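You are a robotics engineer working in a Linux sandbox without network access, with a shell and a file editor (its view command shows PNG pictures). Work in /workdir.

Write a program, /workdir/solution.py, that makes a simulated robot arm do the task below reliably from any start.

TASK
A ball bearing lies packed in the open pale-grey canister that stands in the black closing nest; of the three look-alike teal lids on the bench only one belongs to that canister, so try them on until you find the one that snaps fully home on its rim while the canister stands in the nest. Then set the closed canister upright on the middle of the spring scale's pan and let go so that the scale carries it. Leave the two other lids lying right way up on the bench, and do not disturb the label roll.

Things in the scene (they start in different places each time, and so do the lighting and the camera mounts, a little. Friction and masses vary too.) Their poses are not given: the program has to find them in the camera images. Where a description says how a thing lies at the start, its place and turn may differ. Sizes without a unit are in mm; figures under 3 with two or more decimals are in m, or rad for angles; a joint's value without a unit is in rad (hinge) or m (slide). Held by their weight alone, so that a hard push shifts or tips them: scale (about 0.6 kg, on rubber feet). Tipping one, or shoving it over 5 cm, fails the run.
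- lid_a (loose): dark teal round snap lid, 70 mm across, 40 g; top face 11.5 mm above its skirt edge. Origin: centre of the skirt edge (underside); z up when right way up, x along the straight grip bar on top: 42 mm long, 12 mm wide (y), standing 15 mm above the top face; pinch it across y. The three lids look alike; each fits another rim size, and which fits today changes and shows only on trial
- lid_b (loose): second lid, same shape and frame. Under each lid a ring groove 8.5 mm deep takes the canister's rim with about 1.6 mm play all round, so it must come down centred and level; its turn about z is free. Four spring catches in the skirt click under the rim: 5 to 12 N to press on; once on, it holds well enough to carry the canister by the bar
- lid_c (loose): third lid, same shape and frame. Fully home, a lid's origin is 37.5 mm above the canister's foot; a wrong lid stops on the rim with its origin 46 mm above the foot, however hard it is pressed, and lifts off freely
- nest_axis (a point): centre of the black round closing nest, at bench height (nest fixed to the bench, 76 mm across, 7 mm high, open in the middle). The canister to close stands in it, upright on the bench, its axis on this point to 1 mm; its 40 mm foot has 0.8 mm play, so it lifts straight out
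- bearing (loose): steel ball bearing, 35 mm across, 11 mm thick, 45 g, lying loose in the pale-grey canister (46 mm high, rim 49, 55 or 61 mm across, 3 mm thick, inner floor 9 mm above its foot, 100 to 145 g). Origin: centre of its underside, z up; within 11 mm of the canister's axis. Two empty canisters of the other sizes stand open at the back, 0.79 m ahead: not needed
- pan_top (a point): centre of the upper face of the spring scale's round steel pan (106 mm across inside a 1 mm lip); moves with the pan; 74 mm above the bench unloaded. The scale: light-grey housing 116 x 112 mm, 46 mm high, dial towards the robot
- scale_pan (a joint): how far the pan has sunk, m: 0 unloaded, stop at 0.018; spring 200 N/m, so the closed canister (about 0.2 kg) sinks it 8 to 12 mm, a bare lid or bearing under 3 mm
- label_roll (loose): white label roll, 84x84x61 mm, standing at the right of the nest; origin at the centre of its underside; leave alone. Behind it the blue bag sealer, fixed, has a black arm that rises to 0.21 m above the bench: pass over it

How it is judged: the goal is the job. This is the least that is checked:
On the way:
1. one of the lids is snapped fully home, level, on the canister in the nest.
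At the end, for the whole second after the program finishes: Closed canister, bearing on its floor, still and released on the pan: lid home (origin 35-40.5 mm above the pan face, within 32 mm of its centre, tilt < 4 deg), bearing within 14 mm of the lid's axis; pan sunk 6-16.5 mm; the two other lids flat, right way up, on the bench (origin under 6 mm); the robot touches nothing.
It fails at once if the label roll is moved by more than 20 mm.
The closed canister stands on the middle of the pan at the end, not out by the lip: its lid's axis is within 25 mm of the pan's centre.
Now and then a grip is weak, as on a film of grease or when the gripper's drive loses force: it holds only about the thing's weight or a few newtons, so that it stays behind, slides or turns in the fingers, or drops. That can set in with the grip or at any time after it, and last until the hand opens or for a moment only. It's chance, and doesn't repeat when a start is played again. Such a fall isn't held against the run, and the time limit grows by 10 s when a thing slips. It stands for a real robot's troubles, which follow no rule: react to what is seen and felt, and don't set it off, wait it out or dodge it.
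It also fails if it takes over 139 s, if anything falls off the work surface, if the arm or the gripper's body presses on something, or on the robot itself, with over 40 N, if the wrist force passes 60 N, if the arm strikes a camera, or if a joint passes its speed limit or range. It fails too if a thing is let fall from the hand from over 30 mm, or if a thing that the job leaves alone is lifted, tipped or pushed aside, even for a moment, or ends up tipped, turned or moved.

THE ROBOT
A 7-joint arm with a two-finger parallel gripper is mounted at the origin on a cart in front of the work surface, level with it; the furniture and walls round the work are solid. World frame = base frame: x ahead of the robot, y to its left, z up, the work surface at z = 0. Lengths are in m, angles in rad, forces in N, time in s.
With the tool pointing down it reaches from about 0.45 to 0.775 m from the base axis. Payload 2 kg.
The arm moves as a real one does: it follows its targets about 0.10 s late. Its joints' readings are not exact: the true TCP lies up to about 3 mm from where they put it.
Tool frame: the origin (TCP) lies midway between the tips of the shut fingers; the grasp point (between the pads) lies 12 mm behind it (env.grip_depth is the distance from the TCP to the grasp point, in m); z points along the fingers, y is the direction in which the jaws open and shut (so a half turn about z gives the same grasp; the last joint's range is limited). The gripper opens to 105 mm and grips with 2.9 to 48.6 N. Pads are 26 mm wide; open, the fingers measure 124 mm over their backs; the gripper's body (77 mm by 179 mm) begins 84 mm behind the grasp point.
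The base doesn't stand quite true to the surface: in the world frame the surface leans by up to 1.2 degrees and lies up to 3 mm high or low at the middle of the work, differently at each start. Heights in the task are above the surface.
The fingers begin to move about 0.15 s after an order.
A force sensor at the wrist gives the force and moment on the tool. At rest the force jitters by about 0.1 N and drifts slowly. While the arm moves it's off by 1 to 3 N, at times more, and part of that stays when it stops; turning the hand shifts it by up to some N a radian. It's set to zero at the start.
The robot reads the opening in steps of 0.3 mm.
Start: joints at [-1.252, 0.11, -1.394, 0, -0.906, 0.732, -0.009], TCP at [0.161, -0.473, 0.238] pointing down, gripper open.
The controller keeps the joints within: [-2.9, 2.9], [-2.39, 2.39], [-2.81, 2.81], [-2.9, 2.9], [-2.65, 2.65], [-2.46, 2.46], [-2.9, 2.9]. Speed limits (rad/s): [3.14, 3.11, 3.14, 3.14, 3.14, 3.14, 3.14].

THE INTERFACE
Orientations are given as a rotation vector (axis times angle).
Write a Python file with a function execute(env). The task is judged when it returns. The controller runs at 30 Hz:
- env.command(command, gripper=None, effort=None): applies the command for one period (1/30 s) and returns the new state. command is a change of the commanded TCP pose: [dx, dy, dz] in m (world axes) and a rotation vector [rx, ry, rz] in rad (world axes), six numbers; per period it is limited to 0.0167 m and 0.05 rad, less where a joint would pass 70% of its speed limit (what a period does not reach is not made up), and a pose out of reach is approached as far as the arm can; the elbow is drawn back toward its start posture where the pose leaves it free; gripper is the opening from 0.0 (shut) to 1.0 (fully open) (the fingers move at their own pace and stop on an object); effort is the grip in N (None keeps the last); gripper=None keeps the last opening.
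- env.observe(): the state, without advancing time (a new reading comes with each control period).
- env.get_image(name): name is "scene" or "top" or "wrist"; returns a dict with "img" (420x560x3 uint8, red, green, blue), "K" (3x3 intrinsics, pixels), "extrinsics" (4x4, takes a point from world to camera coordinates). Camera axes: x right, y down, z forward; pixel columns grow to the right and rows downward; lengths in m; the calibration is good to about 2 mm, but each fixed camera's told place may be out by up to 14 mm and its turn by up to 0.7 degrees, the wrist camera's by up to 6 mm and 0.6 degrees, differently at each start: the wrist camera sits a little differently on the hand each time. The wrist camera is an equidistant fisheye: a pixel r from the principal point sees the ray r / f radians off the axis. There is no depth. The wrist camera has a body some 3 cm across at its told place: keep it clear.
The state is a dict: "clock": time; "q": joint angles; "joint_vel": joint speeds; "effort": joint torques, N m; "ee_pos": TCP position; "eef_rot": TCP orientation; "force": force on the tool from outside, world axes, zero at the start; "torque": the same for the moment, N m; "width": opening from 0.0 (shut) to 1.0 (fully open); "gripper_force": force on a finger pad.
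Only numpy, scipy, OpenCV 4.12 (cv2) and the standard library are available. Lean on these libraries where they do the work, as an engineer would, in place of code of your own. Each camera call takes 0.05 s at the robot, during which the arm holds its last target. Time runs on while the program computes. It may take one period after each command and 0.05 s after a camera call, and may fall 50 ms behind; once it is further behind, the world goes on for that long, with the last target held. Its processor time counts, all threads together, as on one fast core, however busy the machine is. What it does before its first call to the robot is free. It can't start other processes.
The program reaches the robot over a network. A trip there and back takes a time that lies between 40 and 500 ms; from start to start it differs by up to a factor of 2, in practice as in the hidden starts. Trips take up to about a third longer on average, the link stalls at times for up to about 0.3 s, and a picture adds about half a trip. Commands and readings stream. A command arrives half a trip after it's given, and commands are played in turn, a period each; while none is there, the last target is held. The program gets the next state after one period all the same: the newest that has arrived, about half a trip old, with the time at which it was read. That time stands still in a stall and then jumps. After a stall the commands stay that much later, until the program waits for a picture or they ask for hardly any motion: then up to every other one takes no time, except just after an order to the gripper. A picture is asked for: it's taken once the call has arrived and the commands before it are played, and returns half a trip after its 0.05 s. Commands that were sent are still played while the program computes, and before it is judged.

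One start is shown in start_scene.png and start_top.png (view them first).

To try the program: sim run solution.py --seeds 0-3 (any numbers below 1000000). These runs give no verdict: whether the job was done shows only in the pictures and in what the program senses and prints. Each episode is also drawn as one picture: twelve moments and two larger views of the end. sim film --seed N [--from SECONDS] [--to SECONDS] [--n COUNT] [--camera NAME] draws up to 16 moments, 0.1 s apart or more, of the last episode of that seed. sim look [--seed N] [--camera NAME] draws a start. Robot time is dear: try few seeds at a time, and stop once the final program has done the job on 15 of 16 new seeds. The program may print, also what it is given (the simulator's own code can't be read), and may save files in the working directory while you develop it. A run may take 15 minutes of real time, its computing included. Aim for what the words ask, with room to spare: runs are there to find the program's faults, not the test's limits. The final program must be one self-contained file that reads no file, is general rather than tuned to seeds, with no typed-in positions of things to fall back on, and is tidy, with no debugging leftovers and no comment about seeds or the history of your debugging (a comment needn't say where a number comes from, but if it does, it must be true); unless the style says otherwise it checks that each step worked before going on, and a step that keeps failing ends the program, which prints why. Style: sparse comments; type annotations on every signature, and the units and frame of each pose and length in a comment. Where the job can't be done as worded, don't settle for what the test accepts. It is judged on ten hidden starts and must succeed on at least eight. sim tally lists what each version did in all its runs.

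```bash
cd /workdir; ls -la; sim --help; nproc; python3 -V
```

View /workdir/start_scene.png

View /workdir/start_top.png

```text
total 672
drwxr-xr-x  3 agent agent   4096 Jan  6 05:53 .
drwxr-xr-x 23 root  root    4096 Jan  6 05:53 ..
drwxr-xr-x  2 agent agent   4096 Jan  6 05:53 pics
-rw-r--r--  1 agent agent 320327 Jan  1  1970 start_scene.png
-rw-r--r--  1 agent agent 350949 Jan  1  1970 start_top.png
usage: sim [-h] {run,look,film,tally} ...

positional arguments:
  {run,look,film,tally}

options:
  -h, --help            show this help message and exit
4
Python 3.13.15
```

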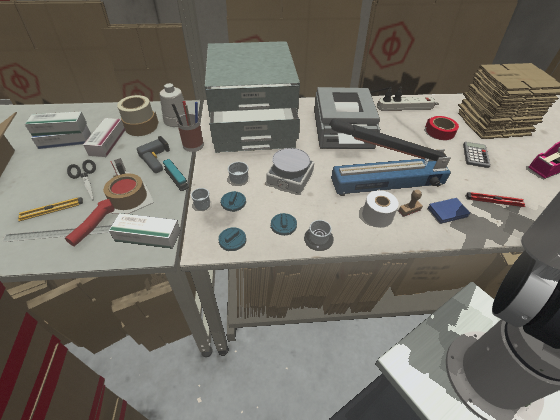

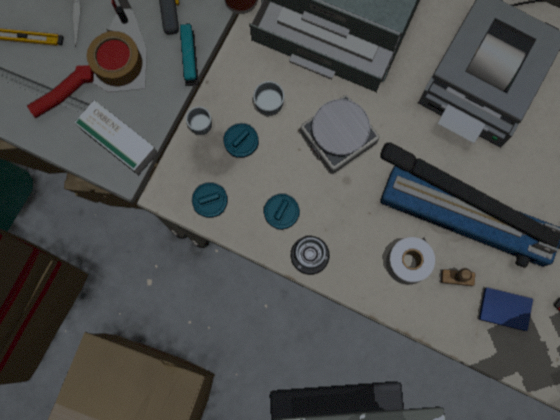

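```bash
cd /workdir; for c in run look film tally; do sim $c --help; done; sim look --seed 1; sim look --seed 2 --camera top; sim look --seed 2 --camera wrist; ls pics
```

```text
usage: sim run [-h] [--seeds SEEDS] [--film] program

positional arguments:
  program

options:
  -h, --help     show this help message and exit
  --seeds SEEDS
  --film
usage: sim look [-h] [--seed SEED] [--camera CAMERA]

options:
  -h, --help       show this help message and exit
  --seed SEED
  --camera CAMERA
usage: sim film [-h] [--seed SEED] [--from START] [--to STOP] [--n N]
                [--camera CAMERA]

options:
  -h, --help       show this help message and exit
  --seed SEED
  --from START
  --to STOP
  --n N
  --camera CAMERA
usage: sim tally [-h] [program]

positional arguments:
  program

options:
  -h, --help  show this help message and exit
picture: /workdir/pics/look_1.png
picture: /workdir/pics/look_2.png
picture: /workdir/pics/look_3.png
look_1.png
look_2.png
look_3.png
```

View /workdir/pics/look_1.png

View /workdir/pics/look_2.png

View /workdir/pics/look_3.png

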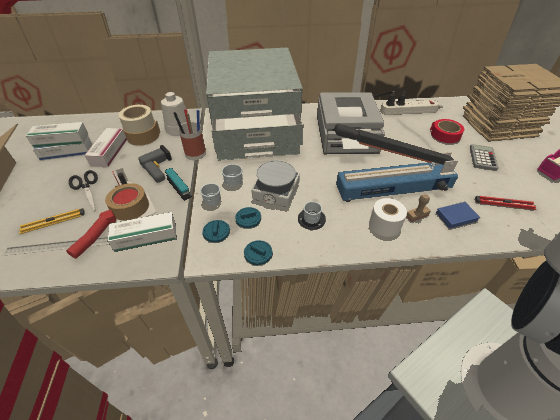

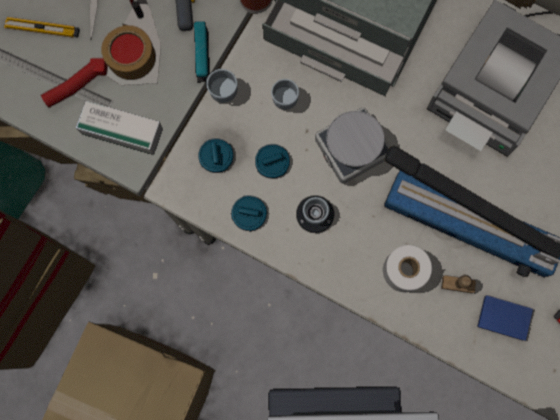

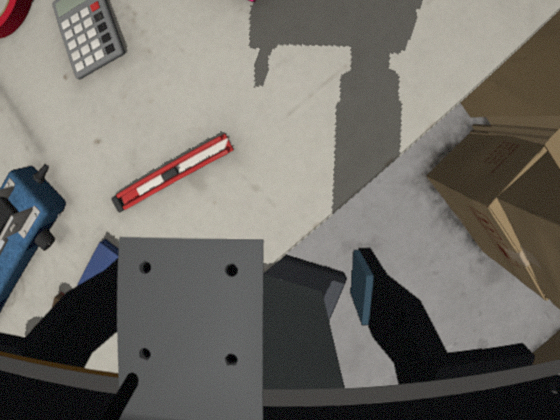

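```bash
cd /workdir; mkdir -p d; cat > p0.py <<'E'
import numpy as np, pickle, time, os, glob
def execute(env):
    np.set_printoptions(precision=4, suppress=True)
    s=env.observe(); print(s, env.grip_depth, [a for a in dir(env) if a[0]!='_'])
    out={'s':s}
    for n in ('scene','top','wrist'):
        im=env.get_image(n); out[n]=im
        print(n, im.keys(), im['K'], np.linalg.inv(im['extrinsics']), env.observe()['clock'])
    pickle.dump(out,open('d/start_%d.pkl'%int(time.time()*1000),'wb'))
E
sim run p0.py --seeds 0-5; ls d
```

```text
seed 0: ran (3.05 s)
  peaks (forces smoothed over 0.04 s; joint_speed as a share of its limit): {'wrist_N': 0.02, 'joint_speed': 0.0}
  printed:
    {'clock': 0.0, 'q': array([-1.2519,  0.1106, -1.3946,  0.0001, -0.9061,  0.7317, -0.0089]), 'joint_vel': array([-0.0009, -0.0003, -0.0005, -0.0002,  0.0001,  0.0014,  0.0001]), 'effort': array([ -0.1633, -20.779 ,  20.5733,  -0.5527,   1.5109,  -0.0301,
             0.0605]), 'ee_pos': array([ 0.1609, -0.4731,  0.2379]), 'eef_rot': array([-1.8286, -2.5532, -0.0014]), 'force': array([0., 0., 0.]), 'torque': array([-0.0036, -0.0023, -0.0054]), 'gripper_force': 0.0, 'width': 0.9990872789503707} 0.0115 ['IKError', 'command', 'get_image', 'grip_depth', 'observe']
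    scene dict_keys(['img', 'K', 'extrinsics']) [[334.0986   0.     280.4555]
     [  0.     334.0986 208.4888]
     [  0.       0.       1.    ]] [[-0.6245 -0.5626  0.5417  0.0771]
     [-0.7804  0.4759 -0.4055  0.4231]
     [-0.0296 -0.676  -0.7363  0.6867]
     [ 0.      0.      0.      1.    ]] 0.4167
    top dict_keys(['img', 'K', 'extrinsics']) [[711.3435   0.     289.5607]
     [  0.     711.3435 201.7489]
     [  0.       0.       1.    ]] [[-0.0099 -0.9773  0.2118  0.288 ]
     [-0.9999  0.0119  0.0083  0.1086]
     [-0.0106 -0.2117 -0.9773  1.3636]
     [ 0.      0.      0.      1.    ]] 0.9917
    wrist dict_keys(['img', 'K', 'extrinsics']) [[381.4035   0.     280.063 ]
     [  0.     381.4035 210.6703]
     [  0.       0.       1.    ]] [[-0.9471 -0.3111 -0.0786  0.1682]
     [-0.3209  0.9184  0.2315 -0.5463]
     [ 0.0002  0.2445 -0.9697  0.4171]
     [ 0.      0.      0.      1.    ]] 1.575
seed 1: ran (3.31 s)
  peaks (forces smoothed over 0.04 s; joint_speed as a share of its limit): {'wrist_N': 0.02, 'joint_speed': 0.0}
  printed:
    {'clock': 0.0, 'q': array([-1.2519,  0.1107, -1.3946,  0.0001, -0.9061,  0.7317, -0.0089]), 'joint_vel': array([-0.0008, -0.0001,  0.0015,  0.0007, -0.0004,  0.0007,  0.0002]), 'effort': array([  0.2802, -20.8992,  17.6779,  -0.4051,   1.5461,   0.0094,
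             0.0592]), 'ee_pos': array([ 0.1609, -0.4731,  0.2379]), 'eef_rot': array([-1.8286, -2.5532, -0.0014]), 'force': array([0., 0., 0.]), 'torque': array([ 0.0053, -0.0122,  0.0036]), 'gripper_force': 0.0, 'width': 0.9990872789503707} 0.0115 ['IKError', 'command', 'get_image', 'grip_depth', 'observe']
    scene dict_keys(['img', 'K', 'extrinsics']) [[334.0986   0.     280.4555]
     [  0.     334.0986 208.4888]
     [  0.       0.       1.    ]] [[-0.5734 -0.6017  0.556   0.1077]
     [-0.8193  0.419  -0.3914  0.4522]
     [ 0.0025 -0.68   -0.7332  0.6823]
     [ 0.      0.      0.      1.    ]] 0.4667
    top dict_keys(['img', 'K', 'extrinsics']) [[711.3435   0.     289.5607]
     [  0.     711.3435 201.7489]
     [  0.       0.       1.    ]] [[-0.0187 -0.9848  0.1726  0.2998]
     [-0.9998  0.0185 -0.0026  0.1176]
     [-0.0006 -0.1726 -0.985   1.3541]
     [ 0.      0.      0.      1.    ]] 1.1417
    wrist dict_keys(['img', 'K', 'extrinsics']) [[381.4035   0.     280.063 ]
     [  0.     381.4035 210.6703]
     [  0.       0.       1.    ]] [[-0.9471 -0.3111 -0.0786  0.1682]
     [-0.3208  0.9184  0.2315 -0.5463]
     [ 0.0002  0.2445 -0.9697  0.4171]
     [ 0.      0.      0.      1.    ]] 1.8
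seed 2: ran (3.09 s)
  peaks (forces smoothed over 0.04 s; joint_speed as a share of its limit): {'wrist_N': 0.03, 'joint_speed': 0.0}
  printed:
    {'clock': 0.0, 'q': array([-1.2519,  0.1107, -1.3946,  0.0001, -0.9061,  0.7317, -0.0089]), 'joint_vel': array([ 0.0001,  0.0002,  0.0008, -0.0005, -0.0001, -0.0002, -0.0002]), 'effort': array([ -0.2631, -20.7328,  17.5985,  -0.5697,   1.5337,  -0.0264,
            -0.0104]), 'ee_pos': array([ 0.1609, -0.4731,  0.2379]), 'eef_rot': array([-1.8285, -2.5532, -0.0014]), 'force': array([0., 0., 0.]), 'torque': array([ 0.0013,  0.007 , -0.0038]), 'gripper_force': 0.0, 'width': 0.9990872789503707} 0.0115 ['IKError', 'command', 'get_image', 'grip_depth', 'observe']
    scene dict_keys(['img', 'K', 'extrinsics']) [[334.0986   0.     280.4555]
     [  0.     334.0986 208.4888]
     [  0.       0.       1.    ]] [[-0.5889 -0.5864  0.5561  0.0672]
     [-0.808   0.4426 -0.3889  0.4275]
     [-0.018  -0.6784 -0.7345  0.6832]
     [ 0.      0.      0.      1.    ]] 0.4083
    top dict_keys(['img', 'K', 'extrinsics']) [[711.3435   0.     289.5607]
     [  0.     711.3435 201.7489]
     [  0.       0.       1.    ]] [[-0.0258 -0.9764  0.2144  0.2658]
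     [-0.9994  0.0303  0.018   0.0855]
     [-0.024  -0.2138 -0.9766  1.386 ]
     [ 0.      0.      0.      1.    ]] 1.0083
    wrist dict_keys(['img', 'K', 'extrinsics']) [[381.4035   0.     280.063 ]
     [  0.     381.4035 210.6703]
     [  0.       0.       1.    ]] [[-0.9471 -0.3111 -0.0786  0.1682]
     [-0.3209  0.9184  0.2315 -0.5463]
     [ 0.0002  0.2445 -0.9697  0.4171]
     [ 0.      0.      0.      1.    ]] 1.6083
seed 3: ran (3.48 s)
  peaks (forces smoothed over 0.04 s; joint_speed as a share of its limit): {'wrist_N': 0.02, 'joint_speed': 0.0}
  printed:
    {'clock': 0.0, 'q': array([-1.2519,  0.1107, -1.3946,  0.0001, -0.9061,  0.7317, -0.0089]), 'joint_vel': array([ 0.0001,  0.0004,  0.    , -0.0003, -0.0001, -0.0006, -0.    ]), 'effort': array([ -0.424 , -30.4917,  17.6031,  -0.6773,   1.4864,   0.036 ,
             0.0734]), 'ee_pos': array([ 0.1609, -0.4731,  0.2379]), 'eef_rot': array([-1.8285, -2.5533, -0.0014]), 'force': array([0., 0., 0.]), 'torque': array([-0.0036, -0.0049, -0.0075]), 'gripper_force': 0.0, 'width': 0.9990872789503707} 0.0115 ['IKError', 'command', 'get_image', 'grip_depth', 'observe']
    scene dict_keys(['img', 'K', 'extrinsics']) [[334.0986   0.     280.4555]
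     [  0.     334.0986 208.4888]
     [  0.       0.       1.    ]] [[-0.56   -0.5961  0.5754  0.0683]
     [-0.8285  0.4011 -0.3909  0.4465]
     [ 0.0023 -0.6956 -0.7184  0.676 ]
     [ 0.      0.      0.      1.    ]] 0.4917
    top dict_keys(['img', 'K', 'extrinsics']) [[711.3435   0.     289.5607]
     [  0.     711.3435 201.7489]
     [  0.       0.       1.    ]] [[ 0.0193 -0.9764  0.2149  0.2577]
     [-0.9998 -0.0188  0.004   0.0969]
     [ 0.0001 -0.2149 -0.9766  1.373 ]
     [ 0.      0.      0.      1.    ]] 1.2083
    wrist dict_keys(['img', 'K', 'extrinsics']) [[381.4035   0.     280.063 ]
     [  0.     381.4035 210.6703]
     [  0.       0.       1.    ]] [[-0.9471 -0.3111 -0.0786  0.1682]
     [-0.3209  0.9184  0.2315 -0.5463]
     [ 0.0002  0.2445 -0.9697  0.4171]
     [ 0.      0.      0.      1.    ]] 1.95
seed 4: ran (2.99 s)
  peaks (forces smoothed over 0.04 s; joint_speed as a share of its limit): {'wrist_N': 0.02, 'joint_speed': 0.0}
  printed:
    {'clock': 0.0, 'q': array([-1.2519,  0.1107, -1.3946,  0.0001, -0.9061,  0.7317, -0.0089]), 'joint_vel': array([-0.0003, -0.0004,  0.0002,  0.0002, -0.0005, -0.0008, -0.0003]), 'effort': array([  0.2265, -21.1223,  20.4952,  -0.486 ,   1.4607,   0.0805,
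            -0.0266]), 'ee_pos': array([ 0.1609, -0.4731,  0.2379]), 'eef_rot': array([-1.8286, -2.5532, -0.0014]), 'force': array([0., 0., 0.]), 'torque': array([ 0.014 , -0.0101,  0.0151]), 'gripper_force': 0.0, 'width': 0.9990872789503707} 0.0115 ['IKError', 'command', 'get_image', 'grip_depth', 'observe']
    scene dict_keys(['img', 'K', 'extrinsics']) [[334.0986   0.     280.4555]
     [  0.     334.0986 208.4888]
     [  0.       0.       1.    ]] [[-0.5944 -0.6022  0.5329  0.0957]
     [-0.804   0.4299 -0.4108  0.4613]
     [ 0.0183 -0.6727 -0.7397  0.7113]
     [ 0.      0.      0.      1.    ]] 0.4
    top dict_keys(['img', 'K', 'extrinsics']) [[711.3435   0.     289.5607]
     [  0.     711.3435 201.7489]
     [  0.       0.       1.    ]] [[-0.0765 -0.9763  0.2024  0.2971]
     [-0.9971  0.0754 -0.0127  0.1179]
     [-0.0028 -0.2027 -0.9792  1.3491]
     [ 0.      0.      0.      1.    ]] 0.9667
    wrist dict_keys(['img', 'K', 'extrinsics']) [[381.4035   0.     280.063 ]
     [  0.     381.4035 210.6703]
     [  0.       0.       1.    ]] [[-0.9471 -0.3111 -0.0786  0.1682]
     [-0.3208  0.9184  0.2315 -0.5463]
     [ 0.0002  0.2445 -0.9697  0.4171]
     [ 0.      0.      0.      1.    ]] 1.525
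seed 5: ran (2.7 s)
  peaks (forces smoothed over 0.04 s; joint_speed as a share of its limit): {'wrist_N': 0.02, 'joint_speed': 0.0}
  printed:
    {'clock': 0.0, 'q': array([-1.2519,  0.1106, -1.3946,  0.0001, -0.9061,  0.7317, -0.0089]), 'joint_vel': array([-0.0003, -0.0007,  0.0007, -0.0002, -0.0005, -0.0011, -0.0003]), 'effort': array([ -0.1712, -20.676 ,  17.6788,  -0.6501,   1.5054,  -0.0529,
             0.0873]), 'ee_pos': array([ 0.1609, -0.4731,  0.2379]), 'eef_rot': array([-1.8285, -2.5533, -0.0014]), 'force': array([0., 0., 0.]), 'torque': array([-0.0012,  0.0032,  0.0051]), 'gripper_force': 0.0, 'width': 0.9990872789503707} 0.0115 ['IKError', 'command', 'get_image', 'grip_depth', 'observe']
    scene dict_keys(['img', 'K', 'extrinsics']) [[334.0986   0.     280.4555]
     [  0.     334.0986 208.4888]
     [  0.       0.       1.    ]] [[-0.5785 -0.5682  0.5852  0.0878]
     [-0.8155  0.4186 -0.3997  0.4518]
     [-0.0179 -0.7085 -0.7055  0.6836]
     [ 0.      0.      0.      1.    ]] 0.325
    top dict_keys(['img', 'K', 'extrinsics']) [[711.3435   0.     289.5607]
     [  0.     711.3435 201.7489]
     [  0.       0.       1.    ]] [[-0.0414 -0.9745  0.2203  0.2587]
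     [-0.9989  0.045   0.0111  0.0882]
     [-0.0208 -0.2197 -0.9754  1.3745]
     [ 0.      0.      0.      1.    ]] 0.8
    wrist dict_keys(['img', 'K', 'extrinsics']) [[381.4035   0.     280.063 ]
     [  0.     381.4035 210.6703]
     [  0.       0.       1.    ]] [[-0.9471 -0.3111 -0.0786  0.1682]
     [-0.3209  0.9184  0.2315 -0.5463]
     [ 0.0002  0.2445 -0.9697  0.4171]
     [ 0.      0.      0.      1.    ]] 1.2667
6 run
start_1799214887922.pkl
start_1799214888978.pkl
start_1799214889595.pkl
start_1799214891784.pkl
start_1799214902310.pkl
start_1799214902366.pkl
```

```bash
cd /workdir; cat > v0.py <<'E'
import numpy as np, pickle, glob, cv2
from scipy.spatial.transform import Rotation as R
np.set_printoptions(precision=4, suppress=True)
ts=[]
for f in sorted(glob.glob('d/start*')):
    o=pickle.load(open(f,'rb')); im=o['top']
    xs=np.arange(0.9,0.35,-0.001); ys=np.arange(0.4,-0.25,-0.001)
    X,Y=np.meshgrid(xs,ys,indexing='ij'); P=np.stack([X,Y,0*X+0.01],-1)
    c=P@im['extrinsics'][:3,:3].T+im['extrinsics'][:3,3]; u=c@im['K'].T; u=(u[...,:2]/u[...,2:]).astype(np.float32)
    t=cv2.remap(im['img'],u[...,0],u[...,1],cv2.INTER_CUBIC)
    for x in range(0,550,100): cv2.line(t,(0,x),(650,x),(255,255,0),1); cv2.putText(t,'%.1f'%(0.9-x/1000),(0,x+12),0,.4,(255,255,0))
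    for y in range(0,650,100): cv2.line(t,(y,0),(y,550),(255,255,0),1);cv2.putText(t,'%.1f'%(0.4-y/1000),(y,545),0,.4,(255,255,0))
    ts.append(t)
s=o['s'];T=np.eye(4);T[:3,:3]=R.from_rotvec(s['eef_rot']).as_matrix();T[:3,3]=s['ee_pos']
print(T); print(np.linalg.inv(T)@np.linalg.inv(o['wrist']['extrinsics']))
cv2.imwrite('pics/o.png',np.vstack([np.hstack(ts[:3]),np.hstack(ts[3:])])[...,::-1])
E
python3 v0.py
```

View /workdir/pics/o.png

```text
[[-0.322   0.9468 -0.0004  0.1609]
 [ 0.9468  0.322   0.0014 -0.4731]
 [ 0.0014  0.0001 -1.      0.2379]
 [ 0.      0.      0.      1.    ]]
[[ 0.0012  0.97    0.2431 -0.0714]
 [-1.      0.0012  0.     -0.0167]
 [-0.0003 -0.2431  0.97   -0.1793]
 [ 0.      0.      0.      1.    ]]
```

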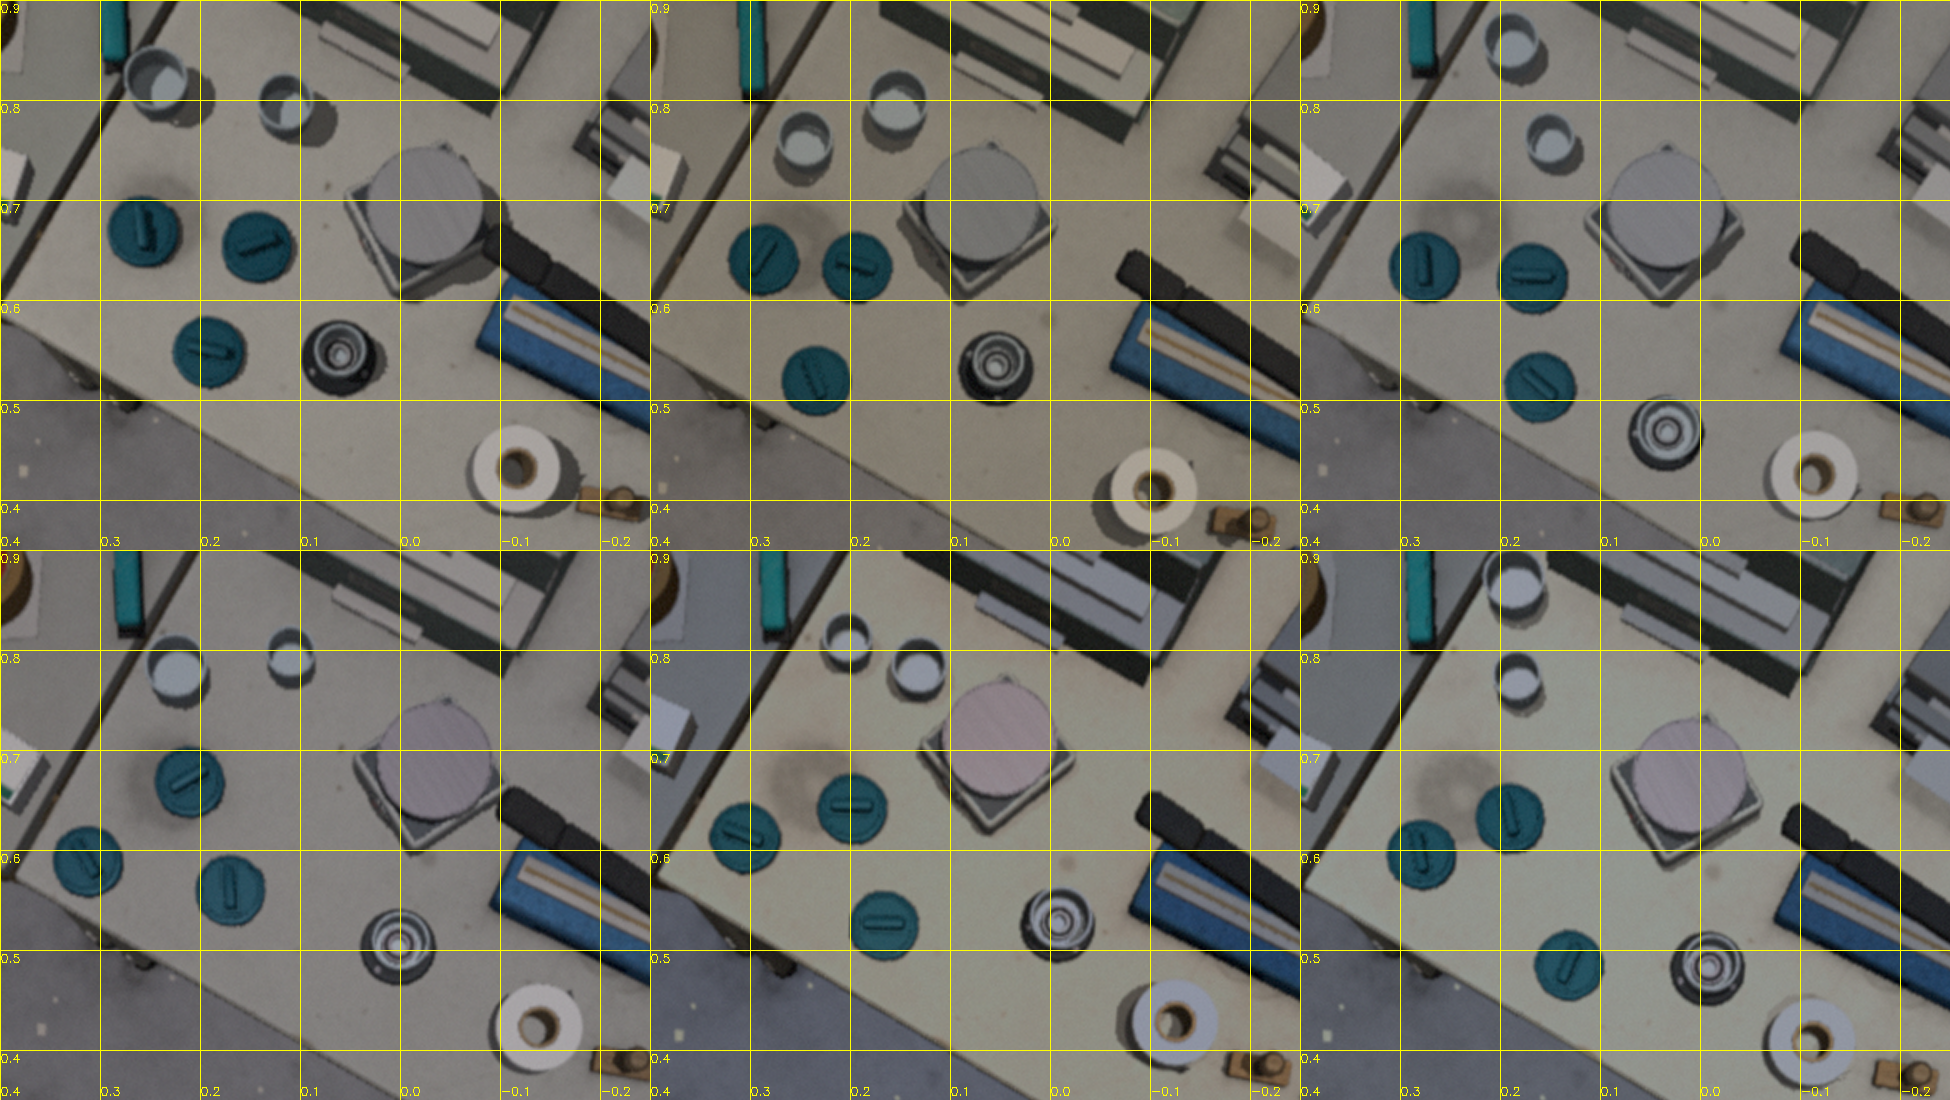

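```bash
cd /workdir; cat > v1.py <<'E'
import numpy as np, pickle, glob, cv2
np.set_printoptions(precision=4, suppress=True)
rows=[]
for f in sorted(glob.glob('d/start*'))[:4]:
    o=pickle.load(open(f,'rb'))
    a=cv2.resize(o['scene']['img'][60:270,170:470],None,fx=3,fy=3,interpolation=cv2.INTER_CUBIC)
    b=cv2.resize(o['top']['img'][90:300,260:560],None,fx=3,fy=3,interpolation=cv2.INTER_CUBIC)
    rows.append(np.hstack([a,b]))
cv2.imwrite('pics/o.png',np.vstack(rows[:2])[...,::-1])
E
python3 v1.py
```

View /workdir/pics/o.png

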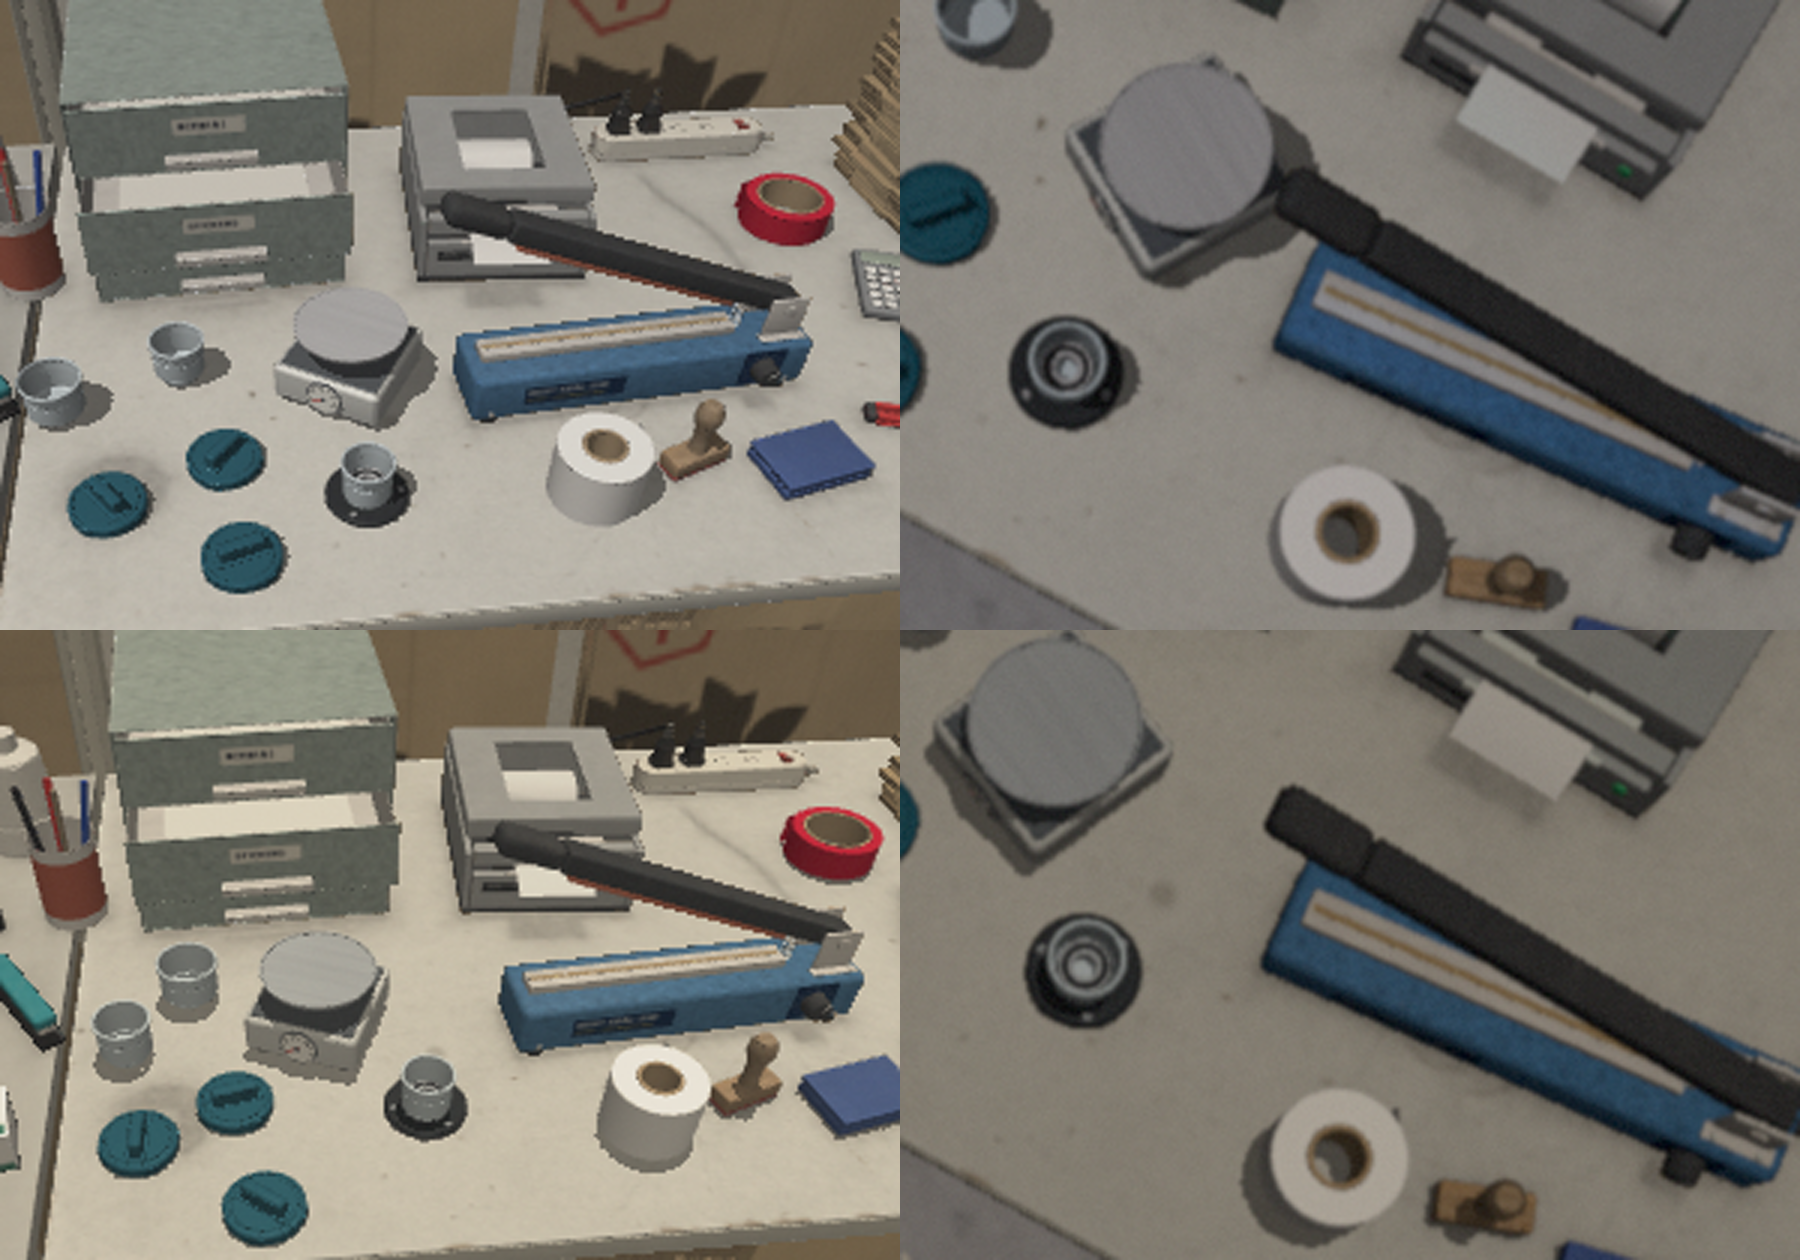

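```bash
cd /workdir; cat > v2.py <<'E'
import numpy as np, pickle, glob, cv2
np.set_printoptions(precision=4, suppress=True)
fs=sorted(glob.glob('d/start*'))
def tri(o,a,b):
    a=np.array(a)/3+[170,60]-1/3; b=np.array(b)/3+[260,90]-1/3
    X=cv2.triangulatePoints(o['scene']['K']@o['scene']['extrinsics'][:3],o['top']['K']@o['top']['extrinsics'][:3],a,b); return (X[:3]/X[3]).ravel()
o=pickle.load(open(fs[0],'rb')); print('tip',tri(o,(443,203),(1290-900,185)),'pan',tri(o,(351,327),(287,148)),'rim',tri(o,(369,464),(167,358)))
o=pickle.load(open(fs[1],'rb')); print('tip',tri(o,(495,832-630),(1280-900,803-630)),'pan',tri(o,(318,970-630),(154,722-630)),'rim',tri(o,(428,1075-630),(183,958-630)))
E
python3 v2.py
cat > p1.py <<'E'
import numpy as np, pickle, time, cv2
from scipy.spatial.transform import Rotation as R
def down(yaw): return R.from_euler('z',yaw)*R.from_euler('x',np.pi)
def execute(env):
    np.set_printoptions(precision=4, suppress=True)
    s=env.observe(); st={'p':s['ee_pos'].copy(),'r':R.from_rotvec(s['eef_rot'])}
    log=[];pics=[]
    def move(p,r,v=0.3,w=1.0,g=None):
        p=np.array(p,float);d=p-st['p'];rv=(r*st['r'].inv()).as_rotvec()
        n=int(max(np.linalg.norm(d)/v,np.linalg.norm(rv)/w,0.3)*1.5*30)+1
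        u=np.linspace(0,1,n+1);u=u*u*(3-2*u)
        for a,k in zip(np.diff(u),u[1:]):
            s=env.command(np.r_[d*a,rv*a],g); log.append((st['p']+d*k,s))
        st['p']=p;st['r']=r
    def wait(n):
        for i in range(n): log.append((st['p'],env.command(np.zeros(6))))
    def pic(n='wrist'):
        wait(8);im=env.get_image(n);s=env.observe();pics.append((n,im,s));wait(3);s=env.observe()
        print(s['clock'],st['p'],s['ee_pos']-st['p'],(R.from_rotvec(s['eef_rot'])*st['r'].inv()).as_rotvec(),s['q'],s['force'])
    pics.append(('top',env.get_image('top'),s))
    move([0.25,-0.43,0.30],down(np.radians(120)))
    move([0.5,0.0,0.30],down(np.radians(180)))
    move([0.55,0.13,0.22],down(np.radians(180)));pic()
    move([0.55,0.2,0.13],down(np.radians(180)));pic()
    move([0.55,0.2,0.13],down(np.radians(270)));pic();pic('scene')
    move([0.50,0.08,0.13],down(np.radians(270)),g=0.3);pic()
    move([0.50,0.08,0.13],down(np.radians(270)),g=0.0);wait(20);pic()
    move([0.65,0.08,0.20],down(np.radians(270)),g=1);pic();pic('top')
    pickle.dump((log,pics),open('d/p1_%d.pkl'%int(time.time()*1000),'wb'))
E
sim run p1.py --seeds 0
```

```text
tip [ 0.6103 -0.069   0.1965] pan [ 0.6856 -0.0243  0.0312] rim [0.5516 0.0589 0.0033]
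tip [ 0.5828 -0.0428  0.2365] pan [0.6731 0.0717 0.0883] rim [0.5294 0.057  0.0672]
seed 0: ran (19.3 s)
  peaks (forces smoothed over 0.04 s; joint_speed as a share of its limit): {'wrist_N': 1.67, 'joint_speed': 0.34}
  printed:
    5.3083 [0.55 0.13 0.22] [-0.0002  0.0002  0.0003] [ 0.0002 -0.0006  0.0006] [ 0.2246  0.2851 -1.2426  0.0001 -0.8414  0.7718  0.224 ] [-0.9555 -0.2956 -0.3332]
    6.8583 [0.55 0.2  0.13] [-0.0005  0.0003 -0.0005] [-0.001   0.0002  0.0014] [ 0.3425  0.3843 -1.3274 -0.0009 -0.7696  0.6607  0.3412] [-0.9853 -0.1126  0.0268]
    10.1833 [0.55 0.2  0.13] [ 0.0003 -0.0011  0.0004] [-0.0004 -0.0014  0.0003] [ 0.3398  0.3827 -1.3274 -0.0009 -0.7703  0.6599 -1.2312] [-0.607  -1.2536 -0.0439]
    11.1417 [0.55 0.2  0.13] [ 0.0003 -0.0002  0.0011] [ 0.0018 -0.0013 -0.    ] [ 0.3397  0.3827 -1.3256  0.0013 -0.7716  0.6599 -1.2312] [-0.6966 -1.1811  0.1384]
    12.775 [0.5  0.08 0.13] [ 0.0002 -0.0008  0.0006] [ 0.0013  0.0001 -0.0009] [ 0.1472  0.1837 -1.5622  0.0013 -0.8248  0.5709 -1.4229] [-0.3918 -0.6156 -0.0947]
    14.8667 [0.5  0.08 0.13] [0.0002 0.0003 0.0006] [ 0.0025 -0.0008  0.0002] [ 0.1485  0.183  -1.5632  0.0024 -0.8234  0.5708 -1.4229] [-0.6056 -0.9355 -0.3759]
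    16.675 [0.65 0.08 0.2 ] [-0.0003  0.0003  0.0007] [0.0024 0.0001 0.0003] [ 0.1146  0.5377 -0.9709  0.0024 -0.7548  0.878  -1.4563] [-0.55   -0.6959 -0.1547]
    17.6333 [0.65 0.08 0.2 ] [0.0002 0.0001 0.0007] [ 0.0025 -0.0004  0.0001] [ 0.1144  0.5383 -0.9702  0.0024 -0.7535  0.8789 -1.4563] [-0.5144 -1.1655 -0.4374]
seed 0 drawn, picture: /workdir/pics/film_7_0.png
1 run
```

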